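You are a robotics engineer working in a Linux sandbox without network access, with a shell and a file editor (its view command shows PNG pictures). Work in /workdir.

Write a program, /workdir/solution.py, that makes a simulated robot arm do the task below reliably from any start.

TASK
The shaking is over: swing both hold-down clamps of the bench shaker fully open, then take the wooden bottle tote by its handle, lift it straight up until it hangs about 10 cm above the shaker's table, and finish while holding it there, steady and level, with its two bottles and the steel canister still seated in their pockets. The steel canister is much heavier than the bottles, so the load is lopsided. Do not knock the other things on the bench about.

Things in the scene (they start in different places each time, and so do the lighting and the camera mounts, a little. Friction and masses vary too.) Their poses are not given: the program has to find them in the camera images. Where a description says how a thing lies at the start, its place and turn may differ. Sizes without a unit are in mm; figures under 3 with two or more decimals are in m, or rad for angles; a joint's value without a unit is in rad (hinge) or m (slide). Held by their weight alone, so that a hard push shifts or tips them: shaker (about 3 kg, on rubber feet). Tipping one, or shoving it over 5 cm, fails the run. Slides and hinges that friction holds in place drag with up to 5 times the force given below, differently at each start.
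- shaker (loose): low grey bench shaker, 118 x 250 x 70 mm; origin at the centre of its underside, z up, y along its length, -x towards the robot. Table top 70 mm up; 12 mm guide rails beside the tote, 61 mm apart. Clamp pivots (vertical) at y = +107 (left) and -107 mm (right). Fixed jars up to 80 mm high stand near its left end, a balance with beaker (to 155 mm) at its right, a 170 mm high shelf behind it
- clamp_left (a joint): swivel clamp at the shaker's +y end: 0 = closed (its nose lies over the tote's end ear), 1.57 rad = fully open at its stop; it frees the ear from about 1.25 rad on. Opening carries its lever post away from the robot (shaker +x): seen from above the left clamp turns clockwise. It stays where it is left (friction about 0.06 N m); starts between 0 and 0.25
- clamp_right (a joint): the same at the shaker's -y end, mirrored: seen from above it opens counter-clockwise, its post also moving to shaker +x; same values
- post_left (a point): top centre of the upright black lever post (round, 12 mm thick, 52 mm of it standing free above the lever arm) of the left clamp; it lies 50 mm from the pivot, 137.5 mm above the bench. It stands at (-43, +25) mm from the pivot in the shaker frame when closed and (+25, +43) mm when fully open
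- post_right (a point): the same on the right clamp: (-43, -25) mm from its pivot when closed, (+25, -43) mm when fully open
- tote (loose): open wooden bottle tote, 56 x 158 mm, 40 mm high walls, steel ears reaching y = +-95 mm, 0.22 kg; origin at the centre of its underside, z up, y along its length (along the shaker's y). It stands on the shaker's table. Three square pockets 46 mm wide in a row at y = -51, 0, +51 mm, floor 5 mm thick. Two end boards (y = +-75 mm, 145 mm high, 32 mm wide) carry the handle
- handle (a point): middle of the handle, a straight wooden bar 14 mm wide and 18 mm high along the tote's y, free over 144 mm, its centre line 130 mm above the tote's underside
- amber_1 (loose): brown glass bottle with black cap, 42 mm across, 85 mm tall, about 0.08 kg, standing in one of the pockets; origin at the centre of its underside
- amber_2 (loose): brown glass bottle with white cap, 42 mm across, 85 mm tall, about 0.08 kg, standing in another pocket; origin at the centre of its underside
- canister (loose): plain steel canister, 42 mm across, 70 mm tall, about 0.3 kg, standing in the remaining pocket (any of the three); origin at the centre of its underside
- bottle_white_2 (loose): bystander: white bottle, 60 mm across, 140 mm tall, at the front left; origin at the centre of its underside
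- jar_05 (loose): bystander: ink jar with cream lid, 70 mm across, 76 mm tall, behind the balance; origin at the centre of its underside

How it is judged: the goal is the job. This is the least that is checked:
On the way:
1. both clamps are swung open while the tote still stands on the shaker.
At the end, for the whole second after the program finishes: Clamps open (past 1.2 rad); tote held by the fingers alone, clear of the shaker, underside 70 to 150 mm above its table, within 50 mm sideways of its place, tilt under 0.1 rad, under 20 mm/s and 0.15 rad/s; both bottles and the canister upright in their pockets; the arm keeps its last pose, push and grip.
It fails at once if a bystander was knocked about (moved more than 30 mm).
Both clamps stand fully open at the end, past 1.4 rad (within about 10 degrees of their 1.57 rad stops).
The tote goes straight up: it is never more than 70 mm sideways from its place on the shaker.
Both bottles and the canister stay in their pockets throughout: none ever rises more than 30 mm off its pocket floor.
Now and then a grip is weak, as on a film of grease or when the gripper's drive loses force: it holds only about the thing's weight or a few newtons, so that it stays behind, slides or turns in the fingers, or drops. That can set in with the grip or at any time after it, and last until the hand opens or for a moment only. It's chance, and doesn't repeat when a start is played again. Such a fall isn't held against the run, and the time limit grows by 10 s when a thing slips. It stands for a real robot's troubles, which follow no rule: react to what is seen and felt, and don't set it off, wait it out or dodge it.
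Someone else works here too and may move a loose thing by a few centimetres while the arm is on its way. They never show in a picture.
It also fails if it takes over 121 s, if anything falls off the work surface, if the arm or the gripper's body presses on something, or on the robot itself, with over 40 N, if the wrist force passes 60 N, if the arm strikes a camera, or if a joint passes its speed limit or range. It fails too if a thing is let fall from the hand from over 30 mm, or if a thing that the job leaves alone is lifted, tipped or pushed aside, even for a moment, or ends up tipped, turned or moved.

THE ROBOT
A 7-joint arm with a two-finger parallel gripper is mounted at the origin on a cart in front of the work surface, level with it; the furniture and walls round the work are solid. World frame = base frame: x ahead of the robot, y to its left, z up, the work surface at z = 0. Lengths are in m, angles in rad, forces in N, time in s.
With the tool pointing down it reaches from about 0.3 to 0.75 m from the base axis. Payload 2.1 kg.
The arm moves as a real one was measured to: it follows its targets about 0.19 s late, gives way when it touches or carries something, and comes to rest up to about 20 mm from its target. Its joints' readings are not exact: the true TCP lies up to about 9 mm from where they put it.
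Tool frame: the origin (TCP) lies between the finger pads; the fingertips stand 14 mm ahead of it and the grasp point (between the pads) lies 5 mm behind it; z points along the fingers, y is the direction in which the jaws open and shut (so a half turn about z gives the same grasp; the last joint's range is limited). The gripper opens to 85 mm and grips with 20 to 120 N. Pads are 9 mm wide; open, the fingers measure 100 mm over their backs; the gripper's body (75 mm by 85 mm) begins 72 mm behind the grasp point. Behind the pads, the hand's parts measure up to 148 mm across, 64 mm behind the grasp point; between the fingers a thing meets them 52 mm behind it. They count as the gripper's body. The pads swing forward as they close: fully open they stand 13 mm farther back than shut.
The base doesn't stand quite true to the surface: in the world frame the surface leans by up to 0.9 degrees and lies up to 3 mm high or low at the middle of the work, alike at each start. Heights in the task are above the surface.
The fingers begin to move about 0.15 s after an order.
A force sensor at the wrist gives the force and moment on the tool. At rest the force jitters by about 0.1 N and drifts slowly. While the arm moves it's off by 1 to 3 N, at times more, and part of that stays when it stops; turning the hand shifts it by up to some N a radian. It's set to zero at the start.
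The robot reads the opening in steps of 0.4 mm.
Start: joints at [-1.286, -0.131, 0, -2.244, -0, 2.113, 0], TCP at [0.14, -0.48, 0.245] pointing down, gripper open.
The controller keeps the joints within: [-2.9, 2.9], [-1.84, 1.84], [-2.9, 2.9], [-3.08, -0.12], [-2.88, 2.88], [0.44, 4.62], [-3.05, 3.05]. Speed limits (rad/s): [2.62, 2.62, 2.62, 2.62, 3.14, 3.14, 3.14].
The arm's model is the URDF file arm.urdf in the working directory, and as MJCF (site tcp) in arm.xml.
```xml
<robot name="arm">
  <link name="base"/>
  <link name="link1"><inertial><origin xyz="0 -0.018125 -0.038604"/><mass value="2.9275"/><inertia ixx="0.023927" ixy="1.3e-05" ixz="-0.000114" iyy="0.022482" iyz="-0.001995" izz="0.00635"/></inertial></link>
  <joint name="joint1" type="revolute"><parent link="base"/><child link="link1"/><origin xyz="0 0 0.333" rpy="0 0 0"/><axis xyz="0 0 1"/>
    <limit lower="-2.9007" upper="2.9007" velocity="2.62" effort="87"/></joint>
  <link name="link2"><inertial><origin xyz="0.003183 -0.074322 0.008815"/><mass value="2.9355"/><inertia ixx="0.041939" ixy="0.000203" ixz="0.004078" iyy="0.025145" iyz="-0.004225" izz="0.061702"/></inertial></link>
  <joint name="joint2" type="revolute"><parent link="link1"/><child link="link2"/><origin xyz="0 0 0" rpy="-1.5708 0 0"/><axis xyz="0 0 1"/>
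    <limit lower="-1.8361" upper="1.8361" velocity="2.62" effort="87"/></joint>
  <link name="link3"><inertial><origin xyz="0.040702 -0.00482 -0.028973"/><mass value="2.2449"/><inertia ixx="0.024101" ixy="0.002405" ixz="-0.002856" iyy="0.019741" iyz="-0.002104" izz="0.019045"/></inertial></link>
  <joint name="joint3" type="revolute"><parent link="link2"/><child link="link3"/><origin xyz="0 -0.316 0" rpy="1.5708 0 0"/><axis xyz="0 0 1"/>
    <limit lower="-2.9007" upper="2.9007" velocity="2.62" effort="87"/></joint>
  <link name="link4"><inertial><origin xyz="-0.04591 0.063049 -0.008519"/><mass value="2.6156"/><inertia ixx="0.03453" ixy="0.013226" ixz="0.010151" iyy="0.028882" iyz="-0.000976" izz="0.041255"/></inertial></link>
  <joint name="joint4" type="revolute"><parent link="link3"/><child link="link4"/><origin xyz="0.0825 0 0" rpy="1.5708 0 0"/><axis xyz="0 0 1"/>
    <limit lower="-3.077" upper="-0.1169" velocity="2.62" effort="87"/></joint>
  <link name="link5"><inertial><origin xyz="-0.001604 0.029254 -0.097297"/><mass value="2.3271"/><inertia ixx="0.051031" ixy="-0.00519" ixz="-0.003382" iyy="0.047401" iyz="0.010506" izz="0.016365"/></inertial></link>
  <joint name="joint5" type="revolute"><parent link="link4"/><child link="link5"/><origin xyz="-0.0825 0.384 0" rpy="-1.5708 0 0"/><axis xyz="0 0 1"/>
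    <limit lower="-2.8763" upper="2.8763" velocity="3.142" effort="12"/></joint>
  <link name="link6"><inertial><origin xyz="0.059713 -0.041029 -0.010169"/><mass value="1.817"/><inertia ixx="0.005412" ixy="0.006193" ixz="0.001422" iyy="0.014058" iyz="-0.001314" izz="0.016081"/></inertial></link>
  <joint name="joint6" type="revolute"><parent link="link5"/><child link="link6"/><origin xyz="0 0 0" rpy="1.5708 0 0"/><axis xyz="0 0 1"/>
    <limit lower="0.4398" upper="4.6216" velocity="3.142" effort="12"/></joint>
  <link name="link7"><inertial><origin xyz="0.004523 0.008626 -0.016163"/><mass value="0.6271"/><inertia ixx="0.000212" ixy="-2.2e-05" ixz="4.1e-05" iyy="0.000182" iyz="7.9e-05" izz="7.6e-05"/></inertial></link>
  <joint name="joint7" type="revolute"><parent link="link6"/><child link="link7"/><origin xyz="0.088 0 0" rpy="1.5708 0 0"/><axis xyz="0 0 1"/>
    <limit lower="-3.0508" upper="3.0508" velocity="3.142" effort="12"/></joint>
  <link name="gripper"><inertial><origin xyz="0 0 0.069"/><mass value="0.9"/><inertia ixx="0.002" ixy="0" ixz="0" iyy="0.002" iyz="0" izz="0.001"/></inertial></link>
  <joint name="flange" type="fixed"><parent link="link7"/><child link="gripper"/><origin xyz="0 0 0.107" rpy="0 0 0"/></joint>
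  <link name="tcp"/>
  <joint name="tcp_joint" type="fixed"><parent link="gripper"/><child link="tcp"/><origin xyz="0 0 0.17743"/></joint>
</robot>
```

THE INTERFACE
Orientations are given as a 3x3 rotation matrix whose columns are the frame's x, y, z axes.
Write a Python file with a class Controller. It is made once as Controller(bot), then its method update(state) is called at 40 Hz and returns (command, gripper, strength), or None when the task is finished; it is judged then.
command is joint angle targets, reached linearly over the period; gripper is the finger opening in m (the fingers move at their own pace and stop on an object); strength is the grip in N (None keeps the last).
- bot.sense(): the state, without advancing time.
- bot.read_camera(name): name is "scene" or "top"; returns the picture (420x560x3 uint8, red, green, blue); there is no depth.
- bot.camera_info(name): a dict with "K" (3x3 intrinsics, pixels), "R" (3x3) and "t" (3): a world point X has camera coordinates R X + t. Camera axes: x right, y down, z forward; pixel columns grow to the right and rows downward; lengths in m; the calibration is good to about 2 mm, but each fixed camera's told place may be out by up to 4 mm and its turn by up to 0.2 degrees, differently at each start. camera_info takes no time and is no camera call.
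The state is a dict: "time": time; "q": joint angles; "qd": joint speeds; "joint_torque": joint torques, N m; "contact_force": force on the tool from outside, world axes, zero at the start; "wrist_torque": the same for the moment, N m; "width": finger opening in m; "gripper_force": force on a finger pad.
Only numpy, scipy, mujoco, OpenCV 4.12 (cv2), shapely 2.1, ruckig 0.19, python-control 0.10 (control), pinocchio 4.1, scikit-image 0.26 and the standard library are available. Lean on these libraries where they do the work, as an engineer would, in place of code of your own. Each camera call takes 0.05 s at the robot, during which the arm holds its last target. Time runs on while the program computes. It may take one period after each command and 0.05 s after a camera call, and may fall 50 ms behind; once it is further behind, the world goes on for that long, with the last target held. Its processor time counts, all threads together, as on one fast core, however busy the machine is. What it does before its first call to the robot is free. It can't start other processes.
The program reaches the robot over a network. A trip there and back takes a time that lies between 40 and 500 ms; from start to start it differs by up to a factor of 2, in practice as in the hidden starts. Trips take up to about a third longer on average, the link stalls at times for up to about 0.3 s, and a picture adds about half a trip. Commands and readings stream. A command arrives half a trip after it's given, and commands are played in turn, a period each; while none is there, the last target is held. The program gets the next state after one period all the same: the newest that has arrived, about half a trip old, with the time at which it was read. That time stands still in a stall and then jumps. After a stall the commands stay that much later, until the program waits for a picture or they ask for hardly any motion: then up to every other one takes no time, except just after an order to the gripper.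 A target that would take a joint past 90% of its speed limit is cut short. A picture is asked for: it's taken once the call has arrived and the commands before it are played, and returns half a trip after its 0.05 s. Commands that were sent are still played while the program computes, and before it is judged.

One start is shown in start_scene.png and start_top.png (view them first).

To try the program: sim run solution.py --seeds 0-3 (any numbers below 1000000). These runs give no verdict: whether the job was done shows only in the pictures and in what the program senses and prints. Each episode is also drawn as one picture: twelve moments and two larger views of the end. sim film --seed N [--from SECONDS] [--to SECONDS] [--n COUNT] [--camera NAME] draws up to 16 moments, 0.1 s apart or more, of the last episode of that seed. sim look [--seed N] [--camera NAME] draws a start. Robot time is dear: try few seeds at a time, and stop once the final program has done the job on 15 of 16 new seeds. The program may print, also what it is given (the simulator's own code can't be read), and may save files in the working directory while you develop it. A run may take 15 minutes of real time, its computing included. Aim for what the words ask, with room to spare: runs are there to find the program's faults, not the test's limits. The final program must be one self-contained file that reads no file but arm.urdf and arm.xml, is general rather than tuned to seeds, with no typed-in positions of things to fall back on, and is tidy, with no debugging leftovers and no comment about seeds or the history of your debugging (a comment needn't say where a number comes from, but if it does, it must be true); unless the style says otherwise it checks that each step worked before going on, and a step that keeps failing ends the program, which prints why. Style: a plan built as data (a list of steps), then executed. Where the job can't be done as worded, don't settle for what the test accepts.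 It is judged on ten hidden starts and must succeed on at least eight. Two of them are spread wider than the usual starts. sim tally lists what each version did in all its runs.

View /workdir/start_scene.png

View /workdir/start_top.png

```bash
cd /workdir; ls -la; cat arm.xml; sim --help; sim run --help; sim look --help; sim film --help; nproc; which python python3; python3 -V
```

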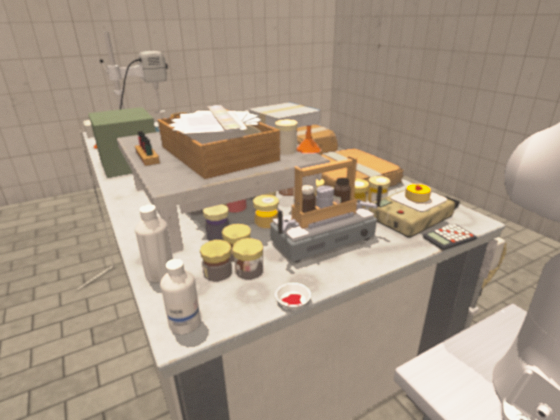

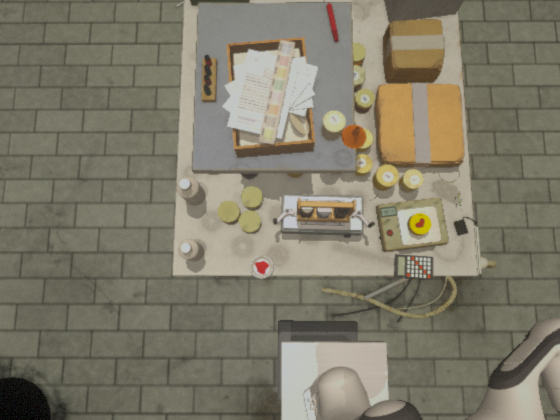

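```text
total 692
drwxr-xr-x  3 agent agent   4096 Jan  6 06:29 .
drwxr-xr-x 23 root  root    4096 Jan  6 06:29 ..
-rw-r--r--  1 agent agent   3549 Jan  1  1970 arm.urdf
-rw-r--r--  1 agent agent   2520 Jan  1  1970 arm.xml
drwxr-xr-x  2 agent agent   4096 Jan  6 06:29 pics
-rw-r--r--  1 agent agent 338380 Jan  1  1970 start_scene.png
-rw-r--r--  1 agent agent 344356 Jan  1  1970 start_top.png
<mujoco model="arm">
  <compiler angle="radian" eulerseq="XYZ"/>
  <worldbody>
    <body name="link1" pos="0 0 0.333" euler="0 0 0">
      <joint name="joint1" axis="0 0 1" range="-2.9007 2.9007" armature="0.159"/>
      <inertial pos="0 -0.018125 -0.038604" mass="2.9275" fullinertia="0.023927 0.022482 0.00635 1.3e-05 -0.000114 -0.001995"/>
      <body name="link2" pos="0 0 0" euler="-1.5708 0 0">
        <joint name="joint2" axis="0 0 1" range="-1.8361 1.8361" armature="0.119"/>
        <inertial pos="0.003183 -0.074322 0.008815" mass="2.9355" fullinertia="0.041939 0.025145 0.061702 0.000203 0.004078 -0.004225"/>
        <body name="link3" pos="0 -0.316 0" euler="1.5708 0 0">
          <joint name="joint3" axis="0 0 1" range="-2.9007 2.9007" armature="0.101"/>
          <inertial pos="0.040702 -0.00482 -0.028973" mass="2.2449" fullinertia="0.024101 0.019741 0.019045 0.002405 -0.002856 -0.002104"/>
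          <body name="link4" pos="0.0825 0 0" euler="1.5708 0 0">
            <joint name="joint4" axis="0 0 1" range="-3.077 -0.1169" armature="0.0946"/>
            <inertial pos="-0.04591 0.063049 -0.008519" mass="2.6156" fullinertia="0.03453 0.028882 0.041255 0.013226 0.010151 -0.000976"/>
            <body name="link5" pos="-0.0825 0.384 0" euler="-1.5708 0 0">
              <joint name="joint5" axis="0 0 1" range="-2.8763 2.8763" armature="0.0529"/>
              <inertial pos="-0.001604 0.029254 -0.097297" mass="2.3271" fullinertia="0.051031 0.047401 0.016365 -0.00519 -0.003382 0.010506"/>
              <body name="link6" pos="0 0 0" euler="1.5708 0 0">
                <joint name="joint6" axis="0 0 1" range="0.4398 4.6216" armature="0.0323"/>
                <inertial pos="0.059713 -0.041029 -0.010169" mass="1.817" fullinertia="0.005412 0.014058 0.016081 0.006193 0.001422 -0.001314"/>
                <body name="link7" pos="0.088 0 0" euler="1.5708 0 0">
                  <joint name="joint7" axis="0 0 1" range="-3.0508 3.0508" armature="0.027"/>
                  <inertial pos="0.004523 0.008626 -0.016163" mass="0.6271" fullinertia="0.000212 0.000182 7.6e-05 -2.2e-05 4.1e-05 7.9e-05"/>
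                  <body name="gripper" pos="0 0 0.107" euler="0 0 0">
                    <inertial pos="0 0 0.069" mass="0.9" diaginertia="0.002 0.002 0.001"/>
                    <site name="tcp" pos="0 0 0.17743"/>
                  </body>
                </body>
              </body>
            </body>
          </body>
        </body>
      </body>
    </body>
  </worldbody>
</mujoco>usage: sim [-h] {run,look,film,tally} ...

positional arguments:
  {run,look,film,tally}

options:
  -h, --help            show this help message and exit
usage: sim run [-h] [--seeds SEEDS] [--film] program

positional arguments:
  program

options:
  -h, --help     show this help message and exit
  --seeds SEEDS
  --film
usage: sim look [-h] [--seed SEED] [--camera CAMERA]

options:
  -h, --help       show this help message and exit
  --seed SEED
  --camera CAMERA
usage: sim film [-h] [--seed SEED] [--from START] [--to STOP] [--n N]
                [--camera CAMERA]

options:
  -h, --help       show this help message and exit
  --seed SEED
  --from START
  --to STOP
  --n N
  --camera CAMERA
4
/bin/python
/bin/python3
Python 3.13.15
```

```bash
cd /workdir; mkdir -p data; cat > probe.py <<'E'
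import numpy as np, pickle, time, os
class Controller:
    def __init__(s,bot):
        s.bot=bot
        d={}
        for c in ("scene","top"):
            d[c]=[bot.read_camera(c) for _ in range(2)]; d[c+'_info']=bot.camera_info(c)
            print(c,bot.sense()['time'],d[c+'_info'])
        print(bot.sense())
        n=len(os.listdir('data'))
        pickle.dump(d,open(f'data/p{n}_{os.getpid()}.pkl','wb'))
    def update(s,st): return None
E
sim run probe.py --seeds 0-1; ls data pics; sim look --seed 2; sim tally
```

```text
seed 0: ran (4.39 s)
  peaks (forces smoothed over 0.04 s; joint_speed as a share of its limit): {'wrist_N': 0.06, 'joint_speed': 0.0}
  printed:
    scene 1.3083 {'K': array([[373.43541674,   0.        , 279.96430527],
           [  0.        , 373.43541674, 210.81567071],
           [  0.        ,   0.        ,   1.        ]]), 'R': array([[-0.5398155 , -0.84132673, -0.02772294],
           [-0.38448512,  0.27572489, -0.88099204],
           [ 0.74884605, -0.4649141 , -0.47231818]]), 't': array([0.38220979, 0.27555624, 0.57703413])}
    top 2.8417 {'K': array([[461.36744935,   0.        , 279.21147215],
           [  0.        , 461.36744935, 207.32031666],
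           [  0.        ,   0.        ,   1.        ]]), 'R': array([[ 0.00400059, -0.99995912, -0.0081091 ],
           [-0.9884328 , -0.0027248 , -0.15163502],
           [ 0.15160673,  0.00862193, -0.98840329]]), 't': array([0.15850178, 0.54706916, 1.36759827])}
    {'time': 2.8417, 'q': array([-1.28600975e+00, -1.27377145e-01, -6.39606846e-06, -2.24846698e+00,
            1.05381955e-05,  2.11223474e+00,  8.40895388e-06]), 'qd': array([ 2.22204153e-04,  6.30865084e-04, -2.44243757e-04,  5.17021304e-04,
           -1.99643787e-04,  9.09672076e-05,  2.92963927e-04]), 'joint_torque': array([ 1.94025730e-01, -2.70204123e+01,  6.54631774e-02,  2.42313560e+01,
            6.44596085e-01,  2.71943702e+00,  1.49477425e-02]), 'contact_force': array([ 0.26369283, -0.02247399, -0.12360778]), 'wrist_torque': array([ 1.67397574e-05,  5.18073063e-03, -4.86139645e-03]), 'gripper_force': 0.0, 'width': 0.085355}
seed 1: ran (4.8 s)
  peaks (forces smoothed over 0.04 s; joint_speed as a share of its limit): {'wrist_N': 0.06, 'joint_speed': 0.0}
  printed:
    scene 1.45 {'K': array([[373.43541674,   0.        , 279.96430527],
           [  0.        , 373.43541674, 210.81567071],
           [  0.        ,   0.        ,   1.        ]]), 'R': array([[-0.50387014, -0.86374442, -0.00777513],
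           [-0.40573558,  0.24461542, -0.88064859],
           [ 0.76255722, -0.44057788, -0.47370625]]), 't': array([0.41065445, 0.29475044, 0.56518886])}
    top 3.1833 {'K': array([[461.36744935,   0.        , 279.21147215],
           [  0.        , 461.36744935, 207.32031666],
           [  0.        ,   0.        ,   1.        ]]), 'R': array([[-0.01921012, -0.99980356, -0.00487981],
           [-0.99170522,  0.01967447, -0.12701837],
           [ 0.12708942,  0.0023993 , -0.99188836]]), 't': array([0.15018072, 0.51152571, 1.37841365])}
    {'time': 3.1833, 'q': array([-1.28598894e+00, -1.27355687e-01, -6.09239460e-06, -2.24841555e+00,
            7.67002119e-06,  2.11223523e+00, -8.15277817e-06]), 'qd': array([ 6.02204094e-05, -1.17831135e-03, -3.72818464e-04, -1.32940832e-03,
           -4.67910203e-04, -9.51037221e-05,  2.23920722e-04]), 'joint_torque': array([ 2.16794581e-01, -2.70465078e+01,  1.06642015e-01,  2.42194976e+01,
            7.08278538e-01,  2.73446529e+00,  2.58166157e-03]), 'contact_force': array([0.01989057, 0.27986018, 0.06199995]), 'wrist_torque': array([-0.00234431, -0.00211237, -0.00127162]), 'gripper_force': 0.0, 'width': 0.085355}
2 run
data:
p0_947.pkl
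p1_946.pkl

pics:
picture: /workdir/pics/look_1.png
version 1, probe.py: 2 runs, on seeds 0-1; peak wrist force 0 N, highest fall 0 mm, largest shift of a thing to be left alone 0 mm
The program as it stands hasn't run.
```

```bash
cd /workdir; for s in 3 4 5 6 7 8 9; do sim look --seed $s; done; ls pics; cat > v.py <<'E'
import pickle,glob,cv2,numpy as np
rows=[]
for f in sorted(glob.glob('data/p*.pkl')):
    d=pickle.load(open(f,'rb'))
    r=[]
    for c in('scene','top'):
        i=d[c+'_info'];print(-i['R'].T@i['t'])
        p=i['K']@(i['R']@[.52,0,.1]+i['t']);u,v=(p[:2]/p[2]).astype(int)
        print(np.std(d[c][0].astype(float)-d[c][1]))
        r.append(cv2.resize(d[c][0][v-60:v+60,u-80:u+80,::-1],None,fx=6,fy=6,interpolation=cv2.INTER_CUBIC))
    rows.append(np.hstack(r))
cv2.imwrite('v.png',np.vstack(rows))
E
python v.py; python -c "
import cv2;print(cv2.imread('/workdir/pics/look_1.png').shape)"
```

View /workdir/v.png

View /workdir/pics/look_1.png

```text
picture: /workdir/pics/look_2.png
picture: /workdir/pics/look_3.png
picture: /workdir/pics/look_4.png
picture: /workdir/pics/look_5.png
picture: /workdir/pics/look_6.png
picture: /workdir/pics/look_7.png
picture: /workdir/pics/look_8.png
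look_1.png
look_2.png
look_3.png
look_4.png
look_5.png
look_6.png
look_7.png
look_8.png
[-0.10448159  0.5316097   0.53049795]
1.960725001408153
[0.33498591 0.13678    1.43293848]
2.4715954130994864
[-0.11983968  0.5138569   0.52590255]
1.9154712717264237
[0.3327699  0.14819462 1.43597878]
2.3910517276316683
(420, 560, 3)
```

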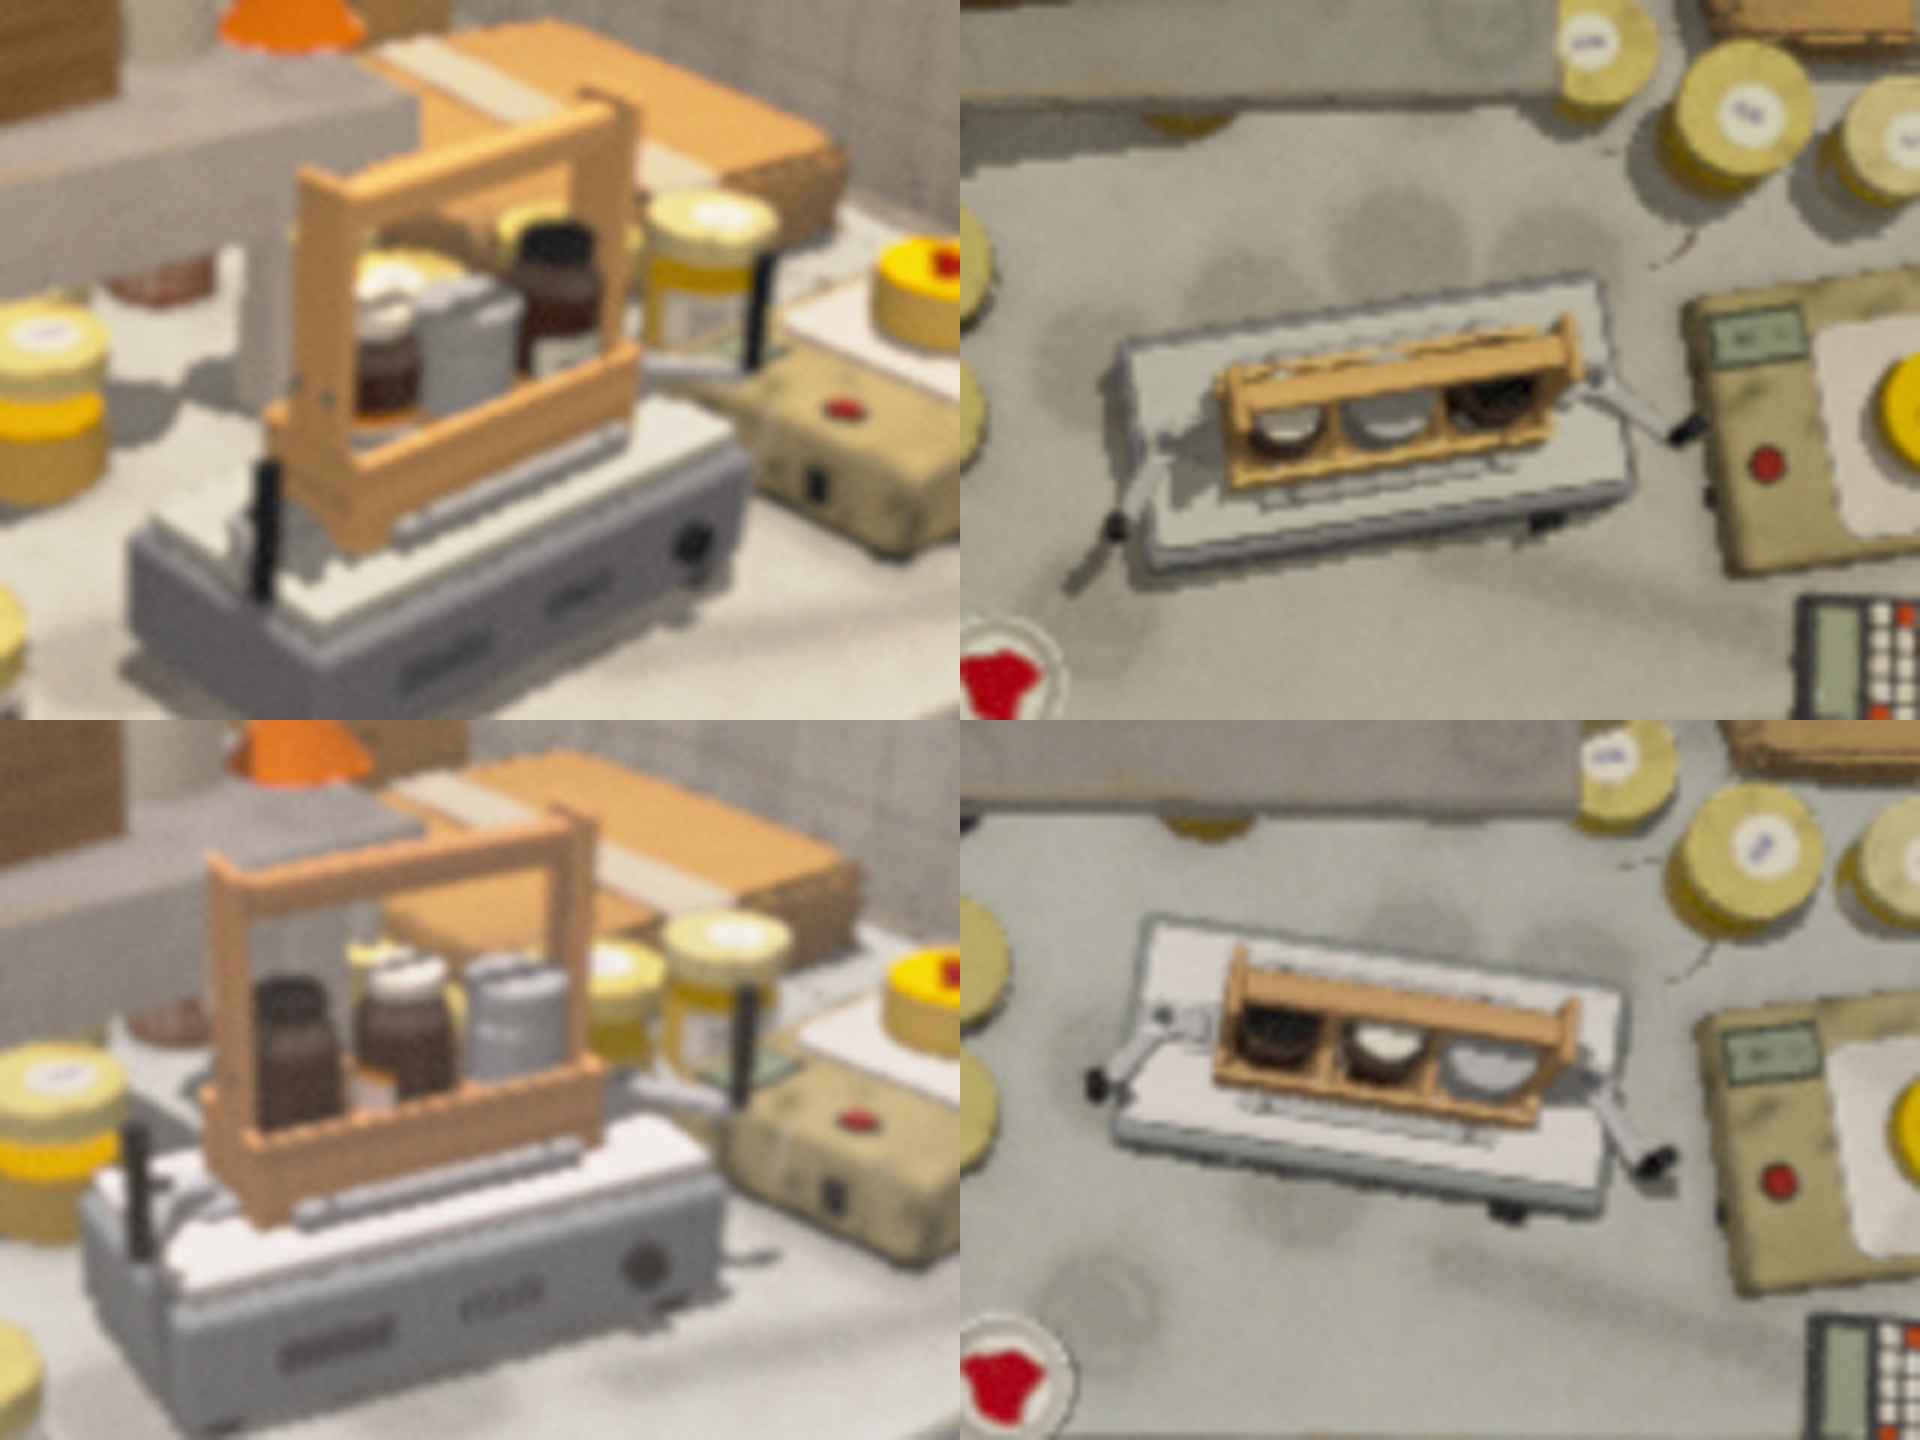

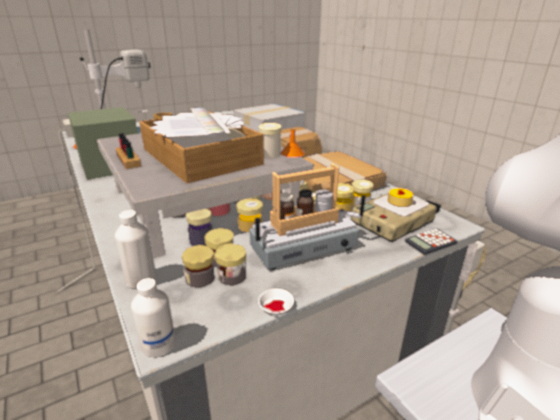

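```bash
cd /workdir; cat > probe.py <<'E'
import numpy as np, pickle, time, os
class Controller:
    def __init__(s,bot):
        d={}
        for c in ("scene","top"):
            d[c]=[bot.read_camera(c)]; d[c+'_info']=bot.camera_info(c)
        n=f'data/p{time.time_ns()}.pkl'
        print(n,bot.sense()['time'])
        pickle.dump(d,open(n,'wb'))
    def update(s,st): return None
E
sim run probe.py --seeds 2-11 | grep -v peaks; cat > v.py <<'E'
import pickle,glob,cv2,numpy as np
rows=[]
for f in sorted(glob.glob('data/p*.pkl')):
    d=pickle.load(open(f,'rb'))
    r=[]
    for c in('scene','top'):
        i=d[c+'_info']
        p=i['K']@(i['R']@[.52,0,.1]+i['t']);u,v=(p[:2]/p[2]).astype(int)
        r.append(cv2.resize(d[c][0][v-60:v+60,u-80:u+80,::-1],None,fx=2.5,fy=2.5,interpolation=cv2.INTER_CUBIC))
    rows.append(np.hstack(r))
cv2.imwrite('v.png',np.hstack([np.vstack(rows[:6]),np.vstack(rows[6:12])]))
E
python v.py
```

View /workdir/v.png

```text
seed 2: ran (2.96 s)
  printed:
    data/p1799217188408284474.pkl 1.3917
seed 3: ran (2.61 s)
  printed:
    data/p1799217188067824291.pkl 1.0667
seed 4: ran (2.65 s)
  printed:
    data/p1799217188482208058.pkl 1.1
seed 5: ran (2.98 s)
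  printed:
    data/p1799217188967802424.pkl 1.425
seed 6: ran (2.99 s)
  printed:
    data/p1799217199179447057.pkl 1.4333
seed 7: ran (2.69 s)
  printed:
    data/p1799217199742950161.pkl 1.1833
seed 8: ran (3.05 s)
  printed:
    data/p1799217201102505463.pkl 1.4583
seed 9: ran (2.65 s)
  printed:
    data/p1799217199450821252.pkl 1.1167
seed 10: ran (2.93 s)
  printed:
    data/p1799217207589734865.pkl 1.3833
seed 11: ran (2.44 s)
  printed:
    data/p1799217207603838518.pkl 0.9583
10 run
```

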